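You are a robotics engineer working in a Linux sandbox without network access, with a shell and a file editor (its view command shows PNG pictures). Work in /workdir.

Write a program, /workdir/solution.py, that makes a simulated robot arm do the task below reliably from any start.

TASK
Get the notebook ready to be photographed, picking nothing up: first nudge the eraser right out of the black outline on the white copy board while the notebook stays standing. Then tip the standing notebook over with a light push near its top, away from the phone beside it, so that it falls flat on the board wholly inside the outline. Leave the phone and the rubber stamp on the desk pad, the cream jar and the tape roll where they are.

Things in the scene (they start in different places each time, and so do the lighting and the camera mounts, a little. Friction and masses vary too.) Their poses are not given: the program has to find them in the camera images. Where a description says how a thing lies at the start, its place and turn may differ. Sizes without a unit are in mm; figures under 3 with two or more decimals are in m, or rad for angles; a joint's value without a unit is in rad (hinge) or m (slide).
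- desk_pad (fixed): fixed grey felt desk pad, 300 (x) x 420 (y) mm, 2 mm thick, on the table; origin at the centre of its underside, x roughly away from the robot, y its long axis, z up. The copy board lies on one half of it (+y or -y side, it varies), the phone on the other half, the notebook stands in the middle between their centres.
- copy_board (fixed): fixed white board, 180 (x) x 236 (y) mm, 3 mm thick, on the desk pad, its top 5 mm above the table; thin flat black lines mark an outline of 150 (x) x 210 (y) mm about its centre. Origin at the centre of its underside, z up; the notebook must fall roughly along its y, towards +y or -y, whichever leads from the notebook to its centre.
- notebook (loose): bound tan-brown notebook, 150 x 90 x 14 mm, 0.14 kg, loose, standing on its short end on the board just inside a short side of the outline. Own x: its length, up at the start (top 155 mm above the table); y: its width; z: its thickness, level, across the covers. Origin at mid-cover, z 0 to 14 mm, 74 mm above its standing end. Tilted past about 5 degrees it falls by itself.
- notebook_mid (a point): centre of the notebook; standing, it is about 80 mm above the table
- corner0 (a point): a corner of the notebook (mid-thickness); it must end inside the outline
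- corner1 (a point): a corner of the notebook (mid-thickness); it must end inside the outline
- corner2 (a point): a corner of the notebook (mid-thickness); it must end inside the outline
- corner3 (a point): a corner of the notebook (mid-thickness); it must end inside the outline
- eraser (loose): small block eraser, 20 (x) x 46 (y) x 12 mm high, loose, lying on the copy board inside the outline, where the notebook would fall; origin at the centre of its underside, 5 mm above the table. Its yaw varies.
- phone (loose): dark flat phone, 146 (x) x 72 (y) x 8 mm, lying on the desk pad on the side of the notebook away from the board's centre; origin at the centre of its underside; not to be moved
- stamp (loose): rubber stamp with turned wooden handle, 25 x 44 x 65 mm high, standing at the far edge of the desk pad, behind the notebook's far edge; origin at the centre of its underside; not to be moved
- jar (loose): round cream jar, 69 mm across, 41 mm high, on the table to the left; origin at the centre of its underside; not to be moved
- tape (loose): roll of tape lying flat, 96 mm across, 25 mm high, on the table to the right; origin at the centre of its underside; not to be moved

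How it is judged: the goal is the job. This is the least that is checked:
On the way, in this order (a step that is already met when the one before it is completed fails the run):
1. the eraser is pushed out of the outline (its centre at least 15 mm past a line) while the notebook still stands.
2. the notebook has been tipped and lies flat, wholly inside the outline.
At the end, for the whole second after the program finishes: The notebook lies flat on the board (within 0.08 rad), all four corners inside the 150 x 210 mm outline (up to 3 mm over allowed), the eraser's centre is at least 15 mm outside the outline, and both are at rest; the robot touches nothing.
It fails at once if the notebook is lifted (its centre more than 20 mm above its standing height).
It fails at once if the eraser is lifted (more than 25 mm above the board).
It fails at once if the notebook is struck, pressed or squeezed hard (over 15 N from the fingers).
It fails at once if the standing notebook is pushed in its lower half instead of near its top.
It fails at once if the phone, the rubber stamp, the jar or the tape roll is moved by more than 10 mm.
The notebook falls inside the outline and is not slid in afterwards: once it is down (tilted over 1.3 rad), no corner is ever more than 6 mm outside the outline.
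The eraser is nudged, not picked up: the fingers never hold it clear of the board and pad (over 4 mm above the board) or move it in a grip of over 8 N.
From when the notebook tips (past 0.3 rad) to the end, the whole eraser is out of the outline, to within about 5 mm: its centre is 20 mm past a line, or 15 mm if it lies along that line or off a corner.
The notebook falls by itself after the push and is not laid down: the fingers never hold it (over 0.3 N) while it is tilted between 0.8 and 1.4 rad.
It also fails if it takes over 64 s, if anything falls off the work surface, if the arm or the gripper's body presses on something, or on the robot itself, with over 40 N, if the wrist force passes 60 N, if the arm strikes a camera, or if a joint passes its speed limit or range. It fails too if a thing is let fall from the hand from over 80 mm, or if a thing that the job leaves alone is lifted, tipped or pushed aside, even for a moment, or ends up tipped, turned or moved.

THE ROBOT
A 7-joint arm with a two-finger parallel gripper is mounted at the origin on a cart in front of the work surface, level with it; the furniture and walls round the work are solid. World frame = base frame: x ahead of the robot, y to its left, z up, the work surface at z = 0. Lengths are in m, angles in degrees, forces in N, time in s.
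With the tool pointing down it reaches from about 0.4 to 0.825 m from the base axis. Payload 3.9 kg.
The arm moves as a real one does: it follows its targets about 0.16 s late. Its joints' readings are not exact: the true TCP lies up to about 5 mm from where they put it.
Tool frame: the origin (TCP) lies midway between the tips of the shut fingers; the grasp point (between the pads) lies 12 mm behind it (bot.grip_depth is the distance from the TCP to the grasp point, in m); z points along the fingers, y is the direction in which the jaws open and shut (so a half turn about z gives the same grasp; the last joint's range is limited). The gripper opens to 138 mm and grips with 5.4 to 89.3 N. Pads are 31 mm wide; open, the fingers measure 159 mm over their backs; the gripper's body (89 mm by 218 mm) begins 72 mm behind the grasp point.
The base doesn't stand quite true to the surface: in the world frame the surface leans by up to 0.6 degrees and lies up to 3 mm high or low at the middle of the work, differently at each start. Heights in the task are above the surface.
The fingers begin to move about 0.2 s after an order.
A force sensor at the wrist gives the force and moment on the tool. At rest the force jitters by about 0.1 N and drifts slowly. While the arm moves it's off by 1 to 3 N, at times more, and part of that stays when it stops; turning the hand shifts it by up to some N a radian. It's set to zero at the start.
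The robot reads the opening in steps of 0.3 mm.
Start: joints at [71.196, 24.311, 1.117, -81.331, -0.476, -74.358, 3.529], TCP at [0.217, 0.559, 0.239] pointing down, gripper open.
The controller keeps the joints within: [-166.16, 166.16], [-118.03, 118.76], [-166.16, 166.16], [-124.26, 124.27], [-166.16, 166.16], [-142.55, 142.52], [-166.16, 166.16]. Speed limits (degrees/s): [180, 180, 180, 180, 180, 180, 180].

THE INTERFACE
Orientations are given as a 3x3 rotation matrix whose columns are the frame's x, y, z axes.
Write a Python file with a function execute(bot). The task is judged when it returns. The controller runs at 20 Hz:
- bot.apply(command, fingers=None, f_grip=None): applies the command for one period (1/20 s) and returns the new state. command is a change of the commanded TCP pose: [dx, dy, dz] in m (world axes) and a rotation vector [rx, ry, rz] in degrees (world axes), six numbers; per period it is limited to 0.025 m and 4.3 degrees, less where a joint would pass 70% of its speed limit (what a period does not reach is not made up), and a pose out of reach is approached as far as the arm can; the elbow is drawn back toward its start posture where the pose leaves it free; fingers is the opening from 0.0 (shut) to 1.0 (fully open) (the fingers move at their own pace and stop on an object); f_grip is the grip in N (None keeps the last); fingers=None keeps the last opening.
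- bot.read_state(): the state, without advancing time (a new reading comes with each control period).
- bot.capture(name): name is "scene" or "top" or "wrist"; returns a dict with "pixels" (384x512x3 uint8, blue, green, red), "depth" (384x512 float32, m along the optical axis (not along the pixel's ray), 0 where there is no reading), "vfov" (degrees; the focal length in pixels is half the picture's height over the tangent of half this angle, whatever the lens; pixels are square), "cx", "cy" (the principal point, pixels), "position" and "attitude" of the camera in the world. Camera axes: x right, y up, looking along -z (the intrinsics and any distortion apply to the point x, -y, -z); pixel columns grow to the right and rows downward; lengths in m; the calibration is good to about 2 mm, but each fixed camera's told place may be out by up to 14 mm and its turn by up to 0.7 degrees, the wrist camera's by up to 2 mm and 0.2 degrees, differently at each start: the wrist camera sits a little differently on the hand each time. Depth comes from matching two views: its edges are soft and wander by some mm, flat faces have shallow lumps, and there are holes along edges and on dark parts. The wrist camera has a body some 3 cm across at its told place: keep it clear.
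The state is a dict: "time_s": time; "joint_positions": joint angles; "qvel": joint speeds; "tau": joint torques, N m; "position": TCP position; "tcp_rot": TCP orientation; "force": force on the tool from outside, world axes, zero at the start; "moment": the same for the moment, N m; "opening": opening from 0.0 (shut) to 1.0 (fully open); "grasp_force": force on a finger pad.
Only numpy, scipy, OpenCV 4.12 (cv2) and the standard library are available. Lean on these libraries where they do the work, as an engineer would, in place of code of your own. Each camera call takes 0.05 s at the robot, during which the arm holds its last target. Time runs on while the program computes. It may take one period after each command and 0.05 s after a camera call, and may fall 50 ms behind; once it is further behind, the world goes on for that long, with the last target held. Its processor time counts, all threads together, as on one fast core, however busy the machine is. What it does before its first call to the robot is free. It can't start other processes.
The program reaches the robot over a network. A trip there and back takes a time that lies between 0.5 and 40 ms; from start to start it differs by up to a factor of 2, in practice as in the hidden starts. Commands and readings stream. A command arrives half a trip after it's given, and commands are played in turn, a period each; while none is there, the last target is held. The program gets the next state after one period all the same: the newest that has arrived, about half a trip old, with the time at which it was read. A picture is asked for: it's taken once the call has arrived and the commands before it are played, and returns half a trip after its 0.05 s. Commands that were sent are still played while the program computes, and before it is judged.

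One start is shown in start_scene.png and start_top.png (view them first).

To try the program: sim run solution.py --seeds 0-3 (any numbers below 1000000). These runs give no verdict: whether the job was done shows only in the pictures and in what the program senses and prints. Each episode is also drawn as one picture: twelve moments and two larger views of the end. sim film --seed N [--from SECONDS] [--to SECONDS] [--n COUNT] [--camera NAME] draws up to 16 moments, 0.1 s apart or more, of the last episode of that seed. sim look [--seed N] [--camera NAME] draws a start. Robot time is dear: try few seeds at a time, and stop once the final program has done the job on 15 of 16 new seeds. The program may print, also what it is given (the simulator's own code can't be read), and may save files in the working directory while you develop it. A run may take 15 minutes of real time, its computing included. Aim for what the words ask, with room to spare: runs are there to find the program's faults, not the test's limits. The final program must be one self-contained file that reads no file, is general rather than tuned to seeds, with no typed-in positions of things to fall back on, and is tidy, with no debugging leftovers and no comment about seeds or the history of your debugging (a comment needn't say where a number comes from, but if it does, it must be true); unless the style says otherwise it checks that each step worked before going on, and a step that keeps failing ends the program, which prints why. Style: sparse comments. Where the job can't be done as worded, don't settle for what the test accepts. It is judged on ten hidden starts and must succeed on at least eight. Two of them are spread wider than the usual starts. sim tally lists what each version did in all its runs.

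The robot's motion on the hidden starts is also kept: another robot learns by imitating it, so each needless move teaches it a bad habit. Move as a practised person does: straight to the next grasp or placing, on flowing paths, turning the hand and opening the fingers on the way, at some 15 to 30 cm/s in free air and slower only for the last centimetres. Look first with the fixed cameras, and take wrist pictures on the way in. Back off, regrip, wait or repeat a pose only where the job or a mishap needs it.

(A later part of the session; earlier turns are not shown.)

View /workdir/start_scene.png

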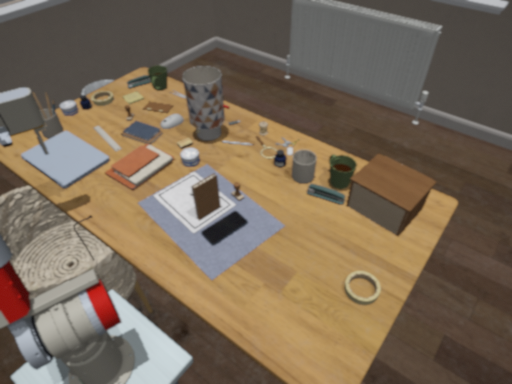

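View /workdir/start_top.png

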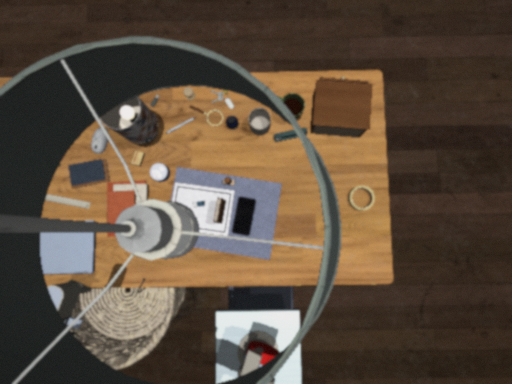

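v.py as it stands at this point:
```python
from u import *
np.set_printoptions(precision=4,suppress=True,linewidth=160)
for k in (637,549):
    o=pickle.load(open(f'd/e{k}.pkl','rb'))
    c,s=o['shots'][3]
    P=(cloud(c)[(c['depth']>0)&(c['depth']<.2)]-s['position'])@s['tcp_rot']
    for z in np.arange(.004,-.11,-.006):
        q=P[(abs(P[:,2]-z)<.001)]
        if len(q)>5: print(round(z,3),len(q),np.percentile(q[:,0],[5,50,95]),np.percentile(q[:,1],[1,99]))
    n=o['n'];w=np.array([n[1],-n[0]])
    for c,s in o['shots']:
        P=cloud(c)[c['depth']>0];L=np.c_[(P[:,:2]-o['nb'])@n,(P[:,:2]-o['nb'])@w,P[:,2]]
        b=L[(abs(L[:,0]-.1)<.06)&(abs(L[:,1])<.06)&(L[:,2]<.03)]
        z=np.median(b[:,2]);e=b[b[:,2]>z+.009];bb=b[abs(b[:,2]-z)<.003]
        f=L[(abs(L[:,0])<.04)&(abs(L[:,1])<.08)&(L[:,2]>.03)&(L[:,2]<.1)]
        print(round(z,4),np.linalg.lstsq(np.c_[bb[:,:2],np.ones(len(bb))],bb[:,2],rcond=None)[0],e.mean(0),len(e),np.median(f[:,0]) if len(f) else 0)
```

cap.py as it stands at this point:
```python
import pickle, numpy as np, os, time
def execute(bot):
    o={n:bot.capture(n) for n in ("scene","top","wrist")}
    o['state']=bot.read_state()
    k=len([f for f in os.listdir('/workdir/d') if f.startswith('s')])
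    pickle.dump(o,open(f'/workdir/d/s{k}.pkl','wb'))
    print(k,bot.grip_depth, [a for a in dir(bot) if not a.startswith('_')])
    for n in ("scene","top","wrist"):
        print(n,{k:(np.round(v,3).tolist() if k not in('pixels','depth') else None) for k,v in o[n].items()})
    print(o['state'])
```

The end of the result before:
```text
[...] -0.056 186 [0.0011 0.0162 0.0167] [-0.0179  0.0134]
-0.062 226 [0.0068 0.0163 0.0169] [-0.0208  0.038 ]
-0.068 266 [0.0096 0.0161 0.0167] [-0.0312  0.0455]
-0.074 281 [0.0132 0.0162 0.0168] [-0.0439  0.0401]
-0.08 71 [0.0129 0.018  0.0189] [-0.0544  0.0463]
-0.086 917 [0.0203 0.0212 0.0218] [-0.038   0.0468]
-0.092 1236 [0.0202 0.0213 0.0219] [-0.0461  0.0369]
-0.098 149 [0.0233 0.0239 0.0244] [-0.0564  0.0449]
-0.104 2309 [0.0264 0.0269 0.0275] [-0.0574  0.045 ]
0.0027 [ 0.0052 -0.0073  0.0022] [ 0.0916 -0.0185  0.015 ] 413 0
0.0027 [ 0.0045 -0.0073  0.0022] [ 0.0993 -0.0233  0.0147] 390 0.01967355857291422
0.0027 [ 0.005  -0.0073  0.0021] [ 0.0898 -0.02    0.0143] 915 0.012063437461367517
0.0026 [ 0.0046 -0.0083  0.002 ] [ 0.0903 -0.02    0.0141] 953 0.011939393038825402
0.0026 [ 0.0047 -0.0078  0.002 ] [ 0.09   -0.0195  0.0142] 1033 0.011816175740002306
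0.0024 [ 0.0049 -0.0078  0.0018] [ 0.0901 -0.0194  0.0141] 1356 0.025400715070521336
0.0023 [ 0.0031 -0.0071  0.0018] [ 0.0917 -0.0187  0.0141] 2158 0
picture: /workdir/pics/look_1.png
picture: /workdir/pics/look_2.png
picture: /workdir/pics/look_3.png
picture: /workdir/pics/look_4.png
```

```bash
cd /workdir; for s in $(seq 10 29); do sim look --seed $s --camera top >/dev/null; done; python3 -c "
import cv2,numpy as np
ims=[cv2.imread(f'pics/look_{i}.png') for i in range(1,25)];print(ims[0].shape)
s=ims[0].shape[1]/512
ims=[cv2.resize(i[int(120*s):int(280*s),int(160*s):int(340*s)],(330,293),interpolation=cv2.INTER_CUBIC) for i in ims]
cv2.imwrite('a.png',np.vstack([np.hstack(ims[i:i+6]) for i in range(0,24,6)]))"
```

View /workdir/a.png

```text
(384, 512, 3)
```

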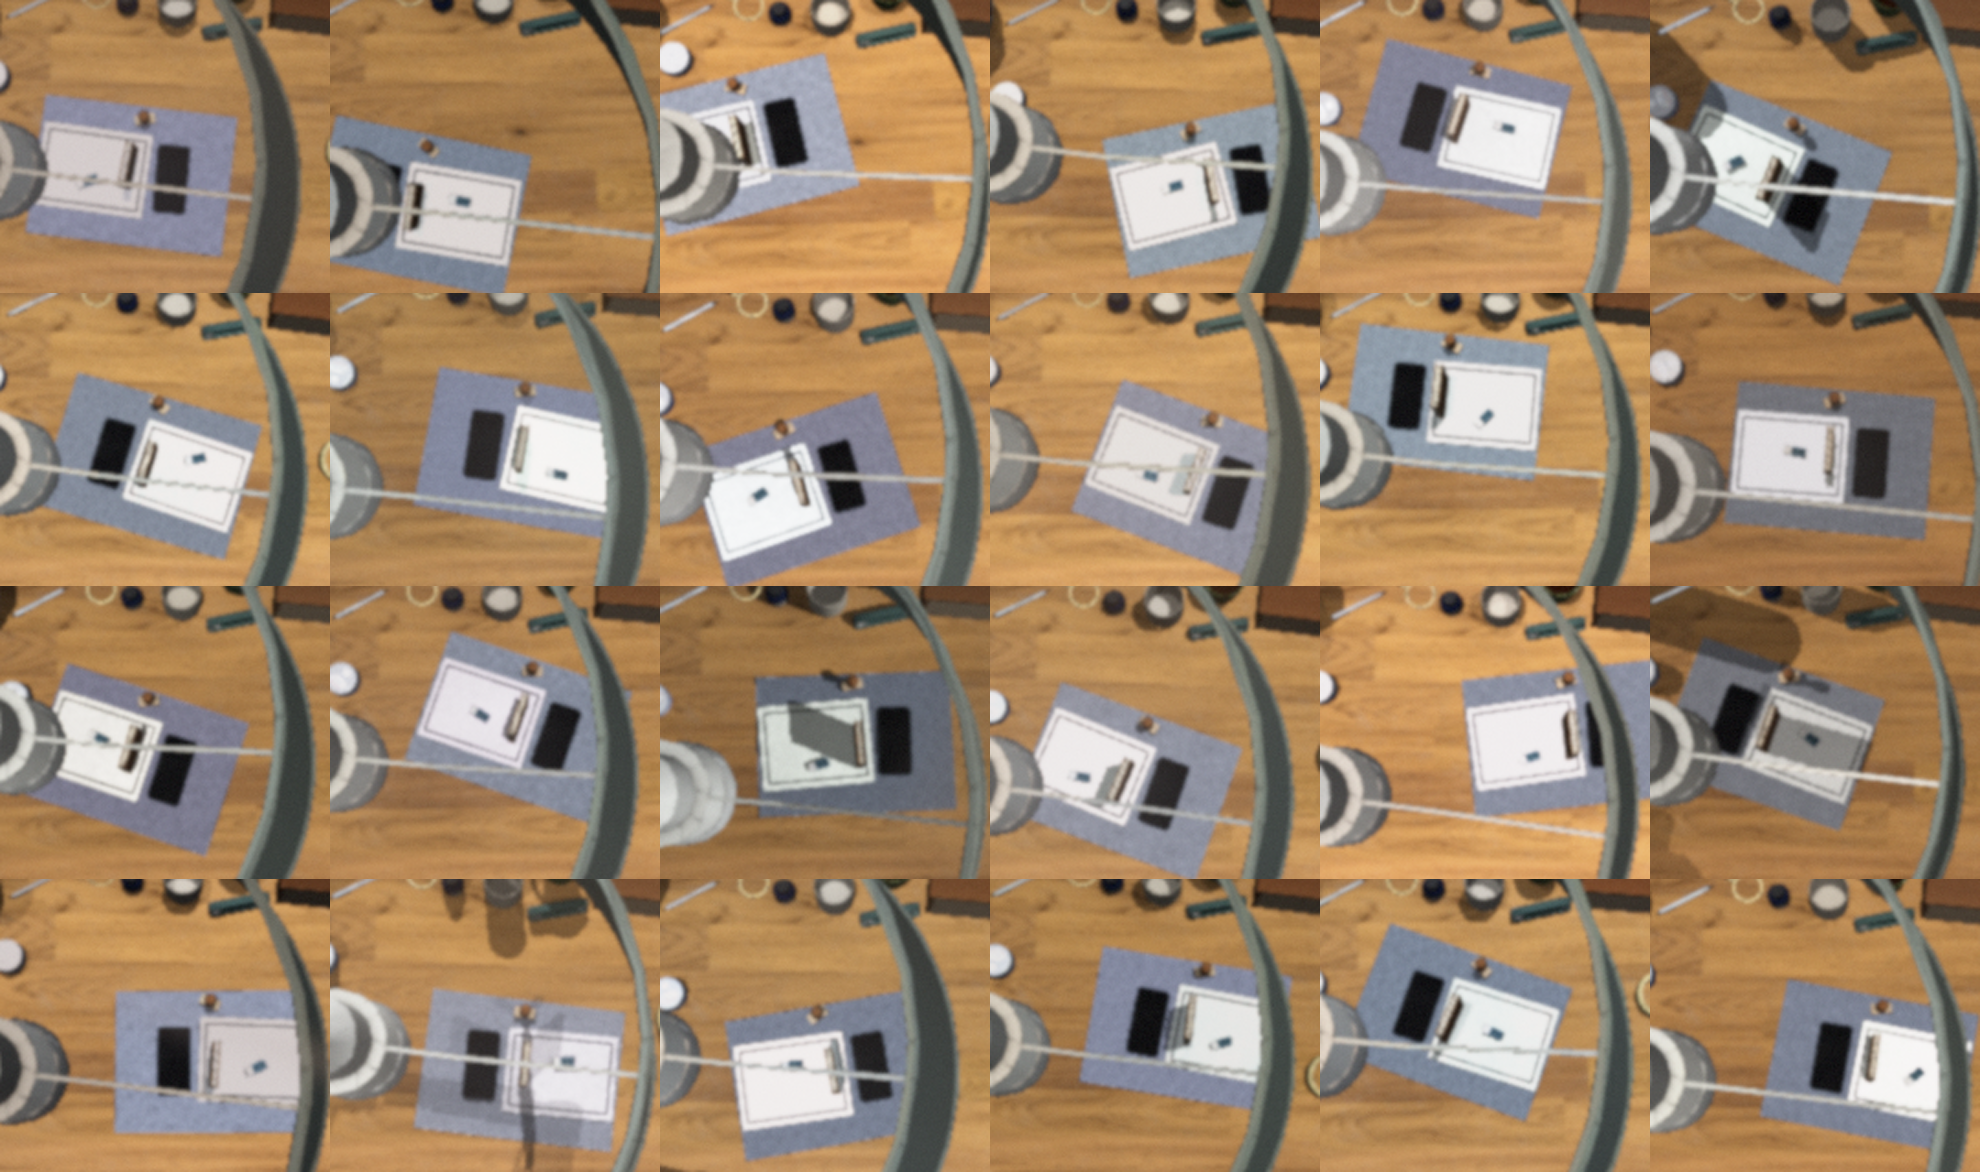

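```bash
cd /workdir; cat > ps.py <<'E'
import numpy as np
def sim(phi,a,mu,L=130):
    # pusher: face y=0, |x|<15, moving +y; eraser quasi-static with ellipsoidal limit surface, penalty contacts
    th=np.radians(phi);c=np.array([-a,23*abs(np.sin(th))+10*np.cos(th)+.5]);rho=14.
    C=np.array([[23,10],[-23,10],[-23,-10],[23,-10.]]);tg={}
    y=0;dt=.05
    for i in range(int(L/dt)):
        y+=dt;R=np.array([[np.cos(th),-np.sin(th)],[np.sin(th),np.cos(th)]]);con=[]
        for k,p in enumerate(C@R.T+c):
            if abs(p[0])<15 and y-1<p[1]<y: con.append((k,p,np.array([0,1.]),y-p[1]))
        for k,x in((4,-15),(5,15)):
            p=np.array([x,y]);q=R.T@(p-c);d=np.array([23,10])-abs(q)
            if d.min()>0: j=d.argmin();con.append((k,p,-np.sign(q[j])*R[:,j],d[j]))
        for it in range(1):
            F=np.zeros(2);M=0;new={}
            for k,p,n,d in con:
                t=np.array([-n[1],n[0]]);ft=np.clip(tg.get(k,0),-mu*d,mu*d);new[k]=ft
                f=n*d+t*ft;r=p-c;F+=f;M+=r[0]*f[1]-r[1]*f[0]
            v=F*.15;om=M/rho**2*.15
            for k,p,n,d in con:
                t=np.array([-n[1],n[0]]);r=p-c
                new[k]+=t@(np.array([0,dt])-v-om*np.array([-r[1],r[0]]))
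            tg=new;c=c+v;th+=om
    return c[0],c[1]-y,np.degrees(th)
from multiprocessing import Pool
if __name__=='__main__':
  A=list(range(-21,13,3));print('      ',A)
  with Pool(4) as P:
    for phi in (15,30,45,55,70,85):
        for mu in (.3,.6,1.):
            r=P.starmap(sim,[(phi,-a,mu) for a in A])
            print(phi,mu,' '.join('%4d'%x if y>5 else '  --' for x,y,t in r))
E
python3 ps.py
python3 -c "
import pickle,numpy as np
A=[];b=[]
for k in (637,549):
  for cur,s in pickle.load(open(f'd/e{k}.pkl','rb'))['log']:
    q=np.radians(s['joint_positions']);p=s['position']
    A+=[[np.sin(q[1]),np.sin(q[1]-q[3]),0,np.cos(q[1]),np.cos(q[1]-q[3])],[np.cos(q[1]),np.cos(q[1]-q[3]),1,-np.sin(q[1]),-np.sin(q[1]-q[3])]];b+=[np.hypot(*p[:2]),p[2]]
  print(s['joint_positions'])
x=np.linalg.lstsq(np.array(A),b,rcond=None)[0];print(x)
q=np.radians(124.2)
D=abs(complex(x[0],x[3])+complex(x[1],x[4])*np.exp(1j*q))
for z in(.01,.13,.2):print(z,np.sqrt(D*D-(z-x[2])**2))"
```

```text
       [-21, -18, -15, -12, -9, -6, -3, 0, 3, 6, 9, 12]
15 0.3   --   --  -15   -9   -7   -4   -2    0    3    6    9   13
15 0.6   --   --  -15   -9   -6   -3    0    2    4    8   11   14
15 1.0   --   --  -15   -9   -6   -3    0    3    6    9   12   --
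30 0.3   --   --   --  -10   -7   -5   -2    6    6    8   11   14
30 0.6   --   --  -15   -6   -4   -2    0    7    9   12   --   --
30 1.0   --   --  -15   -5   -2    0    3    7   11   14   --   --
45 0.3   --   --   --   --   -9   -6    6    6    8   11   14   --
45 0.6   --   --   --   -7   -4   -2    9   12   21   --   --   --
45 1.0   --   --  -15   -2    0    1   10   13   --   --   --   --
55 0.3   --   --   --   --    6    6    6    9   12   23   --   --
55 0.6   --   --   --   --    7   10   13   --   --   --   --   --
55 1.0   --   --   --   -3    9   12   15   --   --   --   --   --
70 0.3   --   --   --   --  -32  -15  -11   -8   -5   -2    0    3
70 0.6   --   --   --   --  -32  -15  -11   -8   -5   -2    0    3
70 1.0   --   --   --   --  -33  -15  -11   -8   -5   -2    0    3
85 0.3   --   --   --  -14  -11   -8   -4   -1    1    4    7   10
85 0.6   --   --   --  -14  -11   -8   -4   -1    1    4    7   10
85 1.0   --   --   --  -14  -11   -8   -4   -1    1    4    7   10
[  1.05517504  38.05900212  -7.42023626 -85.82948364   5.42408097
 -56.7419048  101.81058398]
[ 11.64619128  34.86424241  -1.54508843 -90.39183587   1.08145977
 -54.76938091 -69.64093072]
[ 0.45312506  0.42395018 -0.08903902 -0.02065082 -0.03129907]
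0.01 0.4110347402822585
0.13 0.36163544147603793
0.2 0.3085688407886051
```

```bash
cd /workdir; cat > solution.py <<'E'
"""Nudge the eraser out of the copy board's outline, then tip the notebook into it.

Work is planned in the board's frame: u along the notebook's fall, w across it and
h above the board's top, from the outline's centre. Metres and radians throughout.
"""
from collections import deque, namedtuple

import cv2
import numpy as np
from scipy.spatial.transform import Rotation

OUTLINE = np.array([0.105, 0.075])  # half sizes
BOARD_TOP = 0.005
BOOK_LENGTH, BOOK_WIDTH, BOOK_THICKNESS = 0.150, 0.090, 0.014
FINGERS = np.array([0.0155, 0.011])  # half sizes of the shut fingers
BODY = np.array([0.0445, 0.109])  # half sizes of the gripper's body
BODY_HEIGHT = 0.084
WRIST_LENGTH = 0.42
INNER_REACH, OUTER_REACH = 0.43, 0.81

PERIOD = 0.05
FREE_SPEED, SLOW_SPEED, TURN_RATE = 0.28, 0.075, np.radians(72)
PUSH_HEIGHT = 0.0045
OVER_BOOK = BOOK_LENGTH + 0.038
TIP_HEIGHT = BOOK_LENGTH - 0.024
ATTEMPTS = 3

Block = namedtuple("Block", "centre yaw size corners top")
Book = namedtuple("Book", "centre normal")
Push = namedtuple("Push", "cost side u start end height roll lean")


class Failure(Exception):
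    """A step that could not be done."""


def turn(angle):
    return np.array([[np.cos(angle), -np.sin(angle)], [np.sin(angle), np.cos(angle)]])


class Frame:
    """A frame lying in the plane z = a x + b y + c."""

    def __init__(self, centre, yaw, plane):
        self.centre, self.yaw, self.plane = np.asarray(centre), yaw, plane

    def local(self, points):
        xy = points[..., :2]
        h = points[..., 2] - xy @ self.plane[:2] - self.plane[2]
        return np.concatenate([(xy - self.centre) @ turn(self.yaw), h[..., None]], -1)

    def world(self, points):
        points = np.asarray(points, float)
        xy = points[..., :2] @ turn(self.yaw).T + self.centre
        z = points[..., 2] + xy @ self.plane[:2] + self.plane[2]
        return np.concatenate([xy, z[..., None]], -1)

    def pose(self, u, w, h, roll=0.0, lean=0.0):
        """A hand pose with the body's narrow side along u and the camera towards +u."""
        return np.r_[self.world([u, w, h]), self.yaw, roll, lean]


class View:
    """A picture and its point cloud, without the readings on the hand itself."""

    def __init__(self, shot, stride):
        self.pixels, self.depth = shot["pixels"], shot["depth"]
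        self.origin, self.axes = np.array(shot["position"]), np.array(shot["attitude"])
        self.focal = self.depth.shape[0] / 2 / np.tan(np.radians(shot["vfov"]) / 2)
        self.cx, self.cy = shot["cx"], shot["cy"]
        rows, cols = np.mgrid[:self.depth.shape[0]:stride, :self.depth.shape[1]:stride]
        depth = self.depth[::stride, ::stride]
        rays = np.stack([cols - self.cx, self.cy - rows, np.full(rows.shape, -self.focal)], -1)
        self.grid = (rays * (depth / self.focal)[..., None]) @ self.axes.T + self.origin
        self.valid = depth > 0.19
        self.points = self.grid[self.valid]

    def plan_view(self, frame, half, cell):
        """The grey picture on the frame's plane (columns u, rows w), and where that plane is seen."""
        size = tuple(2 * np.round(half / cell).astype(int) + 1)
        cells = np.array([[0, 0], [size[0] - 1, 0], [0, size[1] - 1], np.subtract(size, 1)])
        places = frame.world(np.c_[(cells - cells[3] / 2) * cell, np.zeros(4)])
        x, y, z = ((places - self.origin) @ self.axes).T
        pixels = np.c_[self.cx - self.focal * x / z, self.cy + self.focal * y / z]
        warp = cv2.getPerspectiveTransform(np.float32(pixels), np.float32(cells))
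        grey = cv2.warpPerspective(cv2.cvtColor(self.pixels, cv2.COLOR_BGR2GRAY), warp, size)
        depth = cv2.warpPerspective(self.depth, warp, size, flags=cv2.INTER_NEAREST, borderValue=0.01)
        expected = cv2.resize(np.float32(-z).reshape(2, 2), size, interpolation=cv2.INTER_LINEAR)
        expected = np.add.outer(np.linspace(-z[0], -z[2], size[1]), np.linspace(0, z[0] - z[1], size[0]))
        hidden = np.uint8((depth > 0) & (depth < expected - 0.02))
        return grey, cv2.dilate(hidden, np.ones((5, 5), np.uint8)) == 0


def fit_plane(points, bands):
    if len(points) < 100:
        raise Failure("the work surface is not in view")
    terms = np.c_[points[:, :2], np.ones(len(points))]
    plane = np.array([0.0, 0.0, np.median(points[:, 2])])
    for band in bands:
        near = np.abs(points[:, 2] - terms @ plane) < band
        plane = np.linalg.lstsq(terms[near], points[near, 2], rcond=None)[0]
    return plane


def fit_outline(view, guess, shift, yaws):
    """Match the black outline near a guess. Returns its frame and the share of it that was seen."""
    cell = 0.0015
    grey, seen = view.plan_view(guess, OUTLINE + 0.018 + shift, cell)
    # Thin dark lines in the log picture look the same in light and in shadow.
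    lines = cv2.morphologyEx(np.log(np.float32(grey) + 4), cv2.MORPH_BLACKHAT, np.ones((7, 7), np.uint8))
    lines = np.minimum(lines, 0.6) * seen
    middle = np.round((OUTLINE + 0.018) / cell).astype(int)
    corners = OUTLINE * [[1, 1], [1, -1], [-1, -1], [-1, 1]] / cell
    matches = []
    for yaw in yaws:
        template = np.zeros(2 * middle[::-1] + 1, np.uint8)
        polygon = np.int32(np.round((corners @ turn(yaw).T + middle) * 16))
        cv2.polylines(template, [polygon], True, 255, 1, cv2.LINE_AA, 4)
        scores = cv2.matchTemplate(lines, np.float32(template / template.sum()), cv2.TM_CCORR)
        _, score, _, place = cv2.minMaxLoc(scores)
        matches.append((score, yaw, place, template))
    _, yaw, (col, row), template = max(matches, key=lambda match: match[0])
    rows, cols = np.nonzero(template > 127)
    share = np.mean(lines[rows + row, cols + col] > 0.08)
    offset = ([col, row] + middle - np.array(lines.shape[::-1]) // 2) * cell
    return Frame(guess.world([*offset, 0])[:2], guess.yaw + yaw, guess.plane), share


def fit_line(xy):
    """The unit normal of the line through the points, and the middle of their extent along it."""
    line = cv2.fitLine(np.float32(xy), cv2.DIST_L1, 0, 1e-4, 0.005).ravel().astype(float)
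    along, point = line[:2], line[2:]
    ends = np.percentile((xy - point) @ along, [2, 98])
    return np.array([-along[1], along[0]]), point + along * ends.mean(), ends[1] - ends[0]


def survey(shot):
    """From the scene camera: the board's frame, and in it the notebook and all that stands tall."""
    points = View(shot, 1).points
    points = points[(points[:, 0] > 0.25) & (np.hypot(points[:, 0], points[:, 1]) < 1.0)]
    table = fit_plane(points[np.abs(points[:, 2]) < 0.04][::9], (0.02, 0.01, 0.005))
    level = Frame((0, 0), 0, table + [0, 0, BOARD_TOP])
    heights = level.local(points)[:, 2]
    tall = points[heights > 0.05]
    high = level.local(points[(heights > BOOK_LENGTH - 0.022) & (heights < 0.3)])
    if not len(high):
        raise Failure("nothing as tall as the notebook is in view")
    cells = ((high[:, :2] - high[:, :2].min(0)) / 0.01).astype(int)
    grid = np.zeros(cells.max(0) + 1, np.uint8)
    grid[tuple(cells.T)] = 1
    count, labels = cv2.connectedComponents(grid)
    found = []
    for label in range(1, count):
        top = high[labels[tuple(cells.T)] == label]
        if len(top) < 30 or abs(np.percentile(top[:, 2], 95) - BOOK_LENGTH) > 0.015:
            continue
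        normal, centre, width = fit_line(top[:, :2])
        if abs(width - BOOK_WIDTH) > 0.03:
            continue
        for fall in (normal, -normal):
            guess = Frame(centre + fall * (OUTLINE[0] - 0.02), np.arctan2(fall[1], fall[0]), level.plane)
            board, share = fit_outline(View(shot, 8), guess, 0.035, np.radians(np.arange(-14, 15, 2)))
            book = Book((centre - board.centre) @ turn(board.yaw), fall @ turn(board.yaw))
            found.append((share, board, book))
    share, board, book = max(found, key=lambda entry: entry[0], default=(0, None, None))
    if share < 0.4:
        raise Failure("no notebook standing in an outline was found")
    return board, book, board.local(tall)


def refine_board(view, board):
    """The board's frame as the wrist camera sees it, or None."""
    local = board.local(view.points[::5])
    inner = (np.abs(local[:, :2]) < OUTLINE - 0.015).all(1) & (np.abs(local[:, 2]) < 0.025)
    plane = fit_plane(view.points[::5][inner], (0.005, 0.002))
    guess = Frame(board.centre, board.yaw, plane)
    board, share = fit_outline(view, guess, 0.035, np.radians(np.arange(-3, 4)))
    return board if share > 0.45 else None


def find_blocks(view, board):
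    """The low things on and beside the board, as rectangles."""
    local = board.local(view.grid)
    u, w, h = np.moveaxis(local, -1, 0)
    mask = view.valid & (h > 0.006) & (h < 0.026) & (np.abs(u) < 0.16) & (np.abs(w) < 0.17)
    count, labels, stats, _ = cv2.connectedComponentsWithStats(np.uint8(mask))
    blocks = []
    for label in np.flatnonzero(stats[1:count, cv2.CC_STAT_AREA] > 60) + 1:
        points = local[labels == label]
        top = np.median(points[:, 2])
        box = cv2.minAreaRect(np.float32(points[np.abs(points[:, 2] - top) < 0.003, :2]))
        yaw = np.radians(box[2] + (90 if box[1][0] < box[1][1] else 0))
        yaw = (yaw + np.pi / 2) % np.pi - np.pi / 2
        blocks.append(Block(np.array(box[0]), yaw, sorted(box[1]), cv2.boxPoints(box), top))
    return blocks


def find_eraser(view, board):
    for block in find_blocks(view, board):
        if 0.009 < block.size[0] < 0.028 and 0.038 < block.size[1] < 0.054 and block.centre[0] > -0.06:
            return block
    return None


def find_standing(view, board, book):
    """The standing notebook, its place along the fall corrected from its near cover, or None."""
    local = board.local(view.points)
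    offset = local[:, :2] - book.centre
    ahead = offset @ book.normal
    cover = (np.abs(ahead) < 0.025) & (np.abs(offset[:, 1]) < BOOK_WIDTH / 2) & (local[:, 2] > 0.025)
    if cover.sum() < 40:
        return None
    return Book(book.centre + book.normal * (np.median(ahead[cover]) - BOOK_THICKNESS / 2), book.normal)


def is_clear(eraser):
    past = np.abs(eraser.centre) - OUTLINE
    axis = past.argmax()
    return past[axis] > 0.024 and np.abs(eraser.corners[:, axis]).min() > OUTLINE[axis] + 0.003


def plan_push(board, book, eraser, tall):
    """The shortest push over a long side of the outline that the hand can reach and has room for."""
    face = book.centre[0] + BOOK_THICKNESS / 2 + abs(book.normal[1]) * BOOK_WIDTH / 2
    tall = tall[np.linalg.norm(tall[:, :2] - book.centre, axis=1) > 0.075]
    # A skewed eraser shifts sideways as it squares up against the fingers: aim where it will settle.
    lead = np.interp(np.degrees(abs(eraser.yaw)), [0, 45, 60, 66, 90], [0, 0.006, 0.005, -0.005, 0])
    pushes = []
    for side in (-1, 1):
        u = eraser.centre[0] + side * np.sign(eraser.yaw) * lead
        start = side * ((side * eraser.corners[:, 1]).min() - FINGERS[1] - 0.016)
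        end = side * (OUTLINE[1] + 0.032 - FINGERS[1])
        ends = board.world([[u, start, 0], [u, end, 0]])[:, :2]
        radii = np.linalg.norm(ends, axis=1)
        # Tilt the hand outwards where it would be too near the base, and away from a close notebook.
        outward = ends[radii.argmin()] @ turn(board.yaw)[:, 1] / radii.min()
        roll = -max(INNER_REACH - radii.min(), 0) / WRIST_LENGTH / outward
        lean = max(face + BODY[0] + 0.025 - u, 0) / BODY_HEIGHT
        swept = np.abs(tall[:, :2] - [u, (start + end) / 2]) < BODY + [0.02, abs(end - start) / 2 + 0.025]
        blocked = np.sum(swept.all(1) & (tall[:, 2] > BODY_HEIGHT - 0.02)) > 10
        if blocked or radii.max() > OUTER_REACH or abs(roll) > 0.3 or lean > 0.35:
            continue
        height = PUSH_HEIGHT + 0.5 * FINGERS @ np.abs([lean, roll])
        pushes.append(Push(abs(end - start) + 0.4 * abs(roll), side, u, start, end, height, roll, lean))
    if not pushes:
        raise Failure("there is no room to push the eraser out")
    return min(pushes)


def attitude(pose):
    return Rotation.from_euler("ZXY", pose[3:]) * Rotation.from_euler("x", np.pi)


class Arm:
    """Streams straight legs through a smoothing window, so that they blend into one another.

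    A pose is x, y, z, yaw, roll, lean.
    """

    WEIGHTS = np.sin(np.linspace(0, np.pi, 11)[1:-1])

    def __init__(self, bot):
        self.bot = bot
        self.state = bot.read_state()
        axes = self.state["tcp_rot"]
        self.goal = np.r_[self.state["position"], np.arctan2(axes[1, 0], axes[0, 0]), 0, 0]
        self.window = deque([self.goal] * len(self.WEIGHTS), len(self.WEIGHTS))
        self.sent = self.goal

    def step(self, goal):
        self.goal = goal
        self.window.append(goal)
        pose = np.average(self.window, 0, self.WEIGHTS)
        rotation = (attitude(pose) * attitude(self.sent).inv()).as_rotvec(degrees=True)
        self.state = self.bot.apply(np.r_[pose[:3] - self.sent[:3], rotation], fingers=0.0, f_grip=10.0)
        self.sent = pose

    def move(self, goal, speed):
        change = goal - self.goal
        duration = max(np.linalg.norm(change[:3]) / speed, np.linalg.norm(change[3:]) / TURN_RATE)
        for pose in np.linspace(self.goal, goal, max(int(np.ceil(duration / PERIOD)), 1) + 1)[1:]:
            self.step(pose)

    def finish(self):
        for _ in self.WEIGHTS:
            self.step(self.goal)

    def look(self):
        return View(self.bot.capture("wrist"), 2)


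def inspect(arm, board, book):
    """Find the board, the standing notebook and the eraser; look again from higher up if need be."""
    for attempt in range(ATTEMPTS):
        if attempt:
            u, w, _ = board.local(arm.goal[:3])
            arm.move(board.pose(u, w, OVER_BOOK), FREE_SPEED)
            arm.move(board.pose(-0.015 * attempt, 0.04 * (-1) ** attempt, 0.22), FREE_SPEED)
            arm.finish()
        view = arm.look()
        seen = refine_board(view, board)
        if seen is None:
            reason = "the outline is not seen"
            continue
        standing, eraser = find_standing(view, seen, book), find_eraser(view, seen)
        if standing and eraser:
            return seen, standing, eraser
        reason = "the eraser is not seen" if standing else "the notebook is not standing"
    raise Failure(reason)


def push_eraser(arm, board, book, push):
    """Push the eraser out and rise towards the notebook's top."""
    def pose(w, h):
        return board.pose(push.u, w, h, push.roll, push.lean)

    arm.move(pose(push.start, 0.09), FREE_SPEED * 0.8)
    arm.move(pose(push.start, 0.025), FREE_SPEED * 0.7)
    arm.move(pose(push.start, push.height), SLOW_SPEED * 0.8)
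    arm.move(pose(push.end, push.height), SLOW_SPEED)
    arm.move(pose(push.end - push.side * 0.005, push.height + 0.003), 0.03)
    arm.move(pose(push.end - push.side * 0.025, 0.1), FREE_SPEED * 0.8)
    arm.move(board.pose(book.centre[0] + 0.05, book.centre[1] + push.side * 0.03, OVER_BOOK), FREE_SPEED * 0.7)


def tip_notebook(arm, board, book, stroke):
    """Reach over the notebook, push it past its balance near the top and draw up out of the way."""
    def pose(ahead, h):
        return board.pose(*(book.centre + book.normal * ahead), h)

    touch = -BOOK_THICKNESS / 2 - FINGERS[0]
    arm.move(pose(touch - 0.022, OVER_BOOK), FREE_SPEED * 0.7)
    arm.move(pose(touch - 0.022, TIP_HEIGHT), FREE_SPEED * 0.5)
    arm.move(pose(touch + stroke, TIP_HEIGHT), SLOW_SPEED * 0.8)
    arm.move(pose(0.06, 0.21), FREE_SPEED * 0.55)
    arm.finish()


def check_result(view, board):
    flat = [block for block in find_blocks(view, board)
            if block.size[1] > 0.8 * BOOK_LENGTH and abs(block.top - BOOK_THICKNESS) < 0.004]
    if not flat:
        raise Failure("the notebook is not seen lying flat")
    margin = (OUTLINE - np.abs(flat[0].corners)).min()
    if margin < -0.003:
        raise Failure(f"the notebook fell {-1000 * margin:.0f} mm over the outline")
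    print(f"Done: the notebook lies flat, {1000 * margin:.0f} mm inside the outline.")


def run(arm):
    board, book, tall = survey(arm.bot.capture("scene"))
    arm.move(board.pose(0, 0, 0.225), FREE_SPEED)
    arm.move(board.pose(0, 0, 0.17), FREE_SPEED * 0.5)
    board, book, eraser = inspect(arm, board, book)

    for _ in range(ATTEMPTS):
        push_eraser(arm, board, book, plan_push(board, book, eraser, tall))
        board, book, eraser = inspect(arm, board, book)
        if is_clear(eraser):
            break
    else:
        raise Failure("the eraser will not leave the outline")

    for attempt in range(ATTEMPTS):
        tip_notebook(arm, board, book, 0.035 + 0.01 * attempt)
        view = arm.look()
        book = find_standing(view, board, book)
        if book is None:
            return check_result(view, board)
    raise Failure("the notebook will not tip")


def execute(bot):
    arm = Arm(bot)
    try:
        run(arm)
    except Failure as failure:
        arm.finish()
        print(f"Stopped: {failure}.")
E
sed -i '/expected = cv2.resize/d' solution.py
cat > t.py <<'E'
import pickle,time,numpy as np,cv2
cv2.setNumThreads(1)
from solution import *
np.set_printoptions(precision=4,suppress=True,linewidth=160)
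import solution
fo=solution.fit_outline
def f2(*a):
    r=fo(*a);print('   share',round(r[1],2));return r
solution.fit_outline=f2
for k in range(6):
    o=pickle.load(open(f'd/s{k}.pkl','rb'));t=time.process_time();b,bk,tall=survey(o['scene']);print(time.process_time()-t,b.centre,np.degrees(b.yaw),bk)
for k in (637,549):
    o=pickle.load(open(f'd/e{k}.pkl','rb'));b0,bk,tall=survey(o['scene'])
    for c,s in o['shots']:
        t=time.process_time();v=View(c,2);b=refine_board(v,b0)
        if b:
            e=find_eraser(v,b);st=find_standing(v,b,bk);p=e and plan_push(b,bk,e,tall)
            print(round(time.process_time()-t,3),b.centre,np.degrees(b.yaw).round(1),st and st.centre-bk.centre,e and (e.centre,np.degrees(e.yaw).round(1),np.array(e.size)),p and np.array(p))
E
OMP_NUM_THREADS=1 python3 t.py
```

```text
   share 0.1
   share 0.47
0.341506827 [ 0.5323 -0.0132] -110.65638376578131 Book(centre=array([-0.0753,  0.0041]), normal=array([0.9945, 0.1045]))
   share 0.09
   share 0.47
0.293851952 [ 0.6024 -0.0142] -69.98439322047102 Book(centre=array([-0.0773,  0.0057]), normal=array([ 0.9994, -0.0349]))
   share 0.15
   share 0.68
0.2849784179999999 [ 0.5995 -0.0694] -87.51425697011231 Book(centre=array([-0.082 , -0.0045]), normal=array([ 1., -0.]))
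   share 0.07
   share 0.37
Traceback (most recent call last):
  File "/workdir/t.py", line 11, in <module>
    o=pickle.load(open(f'd/s{k}.pkl','rb'));t=time.process_time();b,bk,tall=survey(o['scene']);print(time.process_time()-t,b.centre,np.degrees(b.yaw),bk)
                                                                            ~~~~~~^^^^^^^^^^^^
  File "/workdir/solution.py", line 166, in survey
    raise Failure("no notebook standing in an outline was found")
solution.Failure: no notebook standing in an outline was found
```

```bash
cd /workdir; cat > v.py <<'E'
from solution import *
import pickle,solution
ims=[]
fo=solution.fit_outline
def f2(v,g,s,y):
    r=fo(v,g,s,y)
    if r[1]>.25:
        grey,seen=v.plan_view(r[0],OUTLINE+.05,.0015)
        ims.append(np.vstack([grey*seen]+[np.uint8(np.clip(cv2.morphologyEx(np.log(np.float32(grey)+4),cv2.MORPH_BLACKHAT,np.ones((k,k),'u1'))*1000,0,255)*seen) for k in (7,11)]))
    return r[0],r[1]+.3
solution.fit_outline=f2
for k in range(6): survey(pickle.load(open(f'd/s{k}.pkl','rb'))['scene'])
cv2.imwrite('a.png',cv2.resize(np.hstack(ims),None,fx=1.5,fy=1.5))
E
python3 v.py
```

View /workdir/a.png

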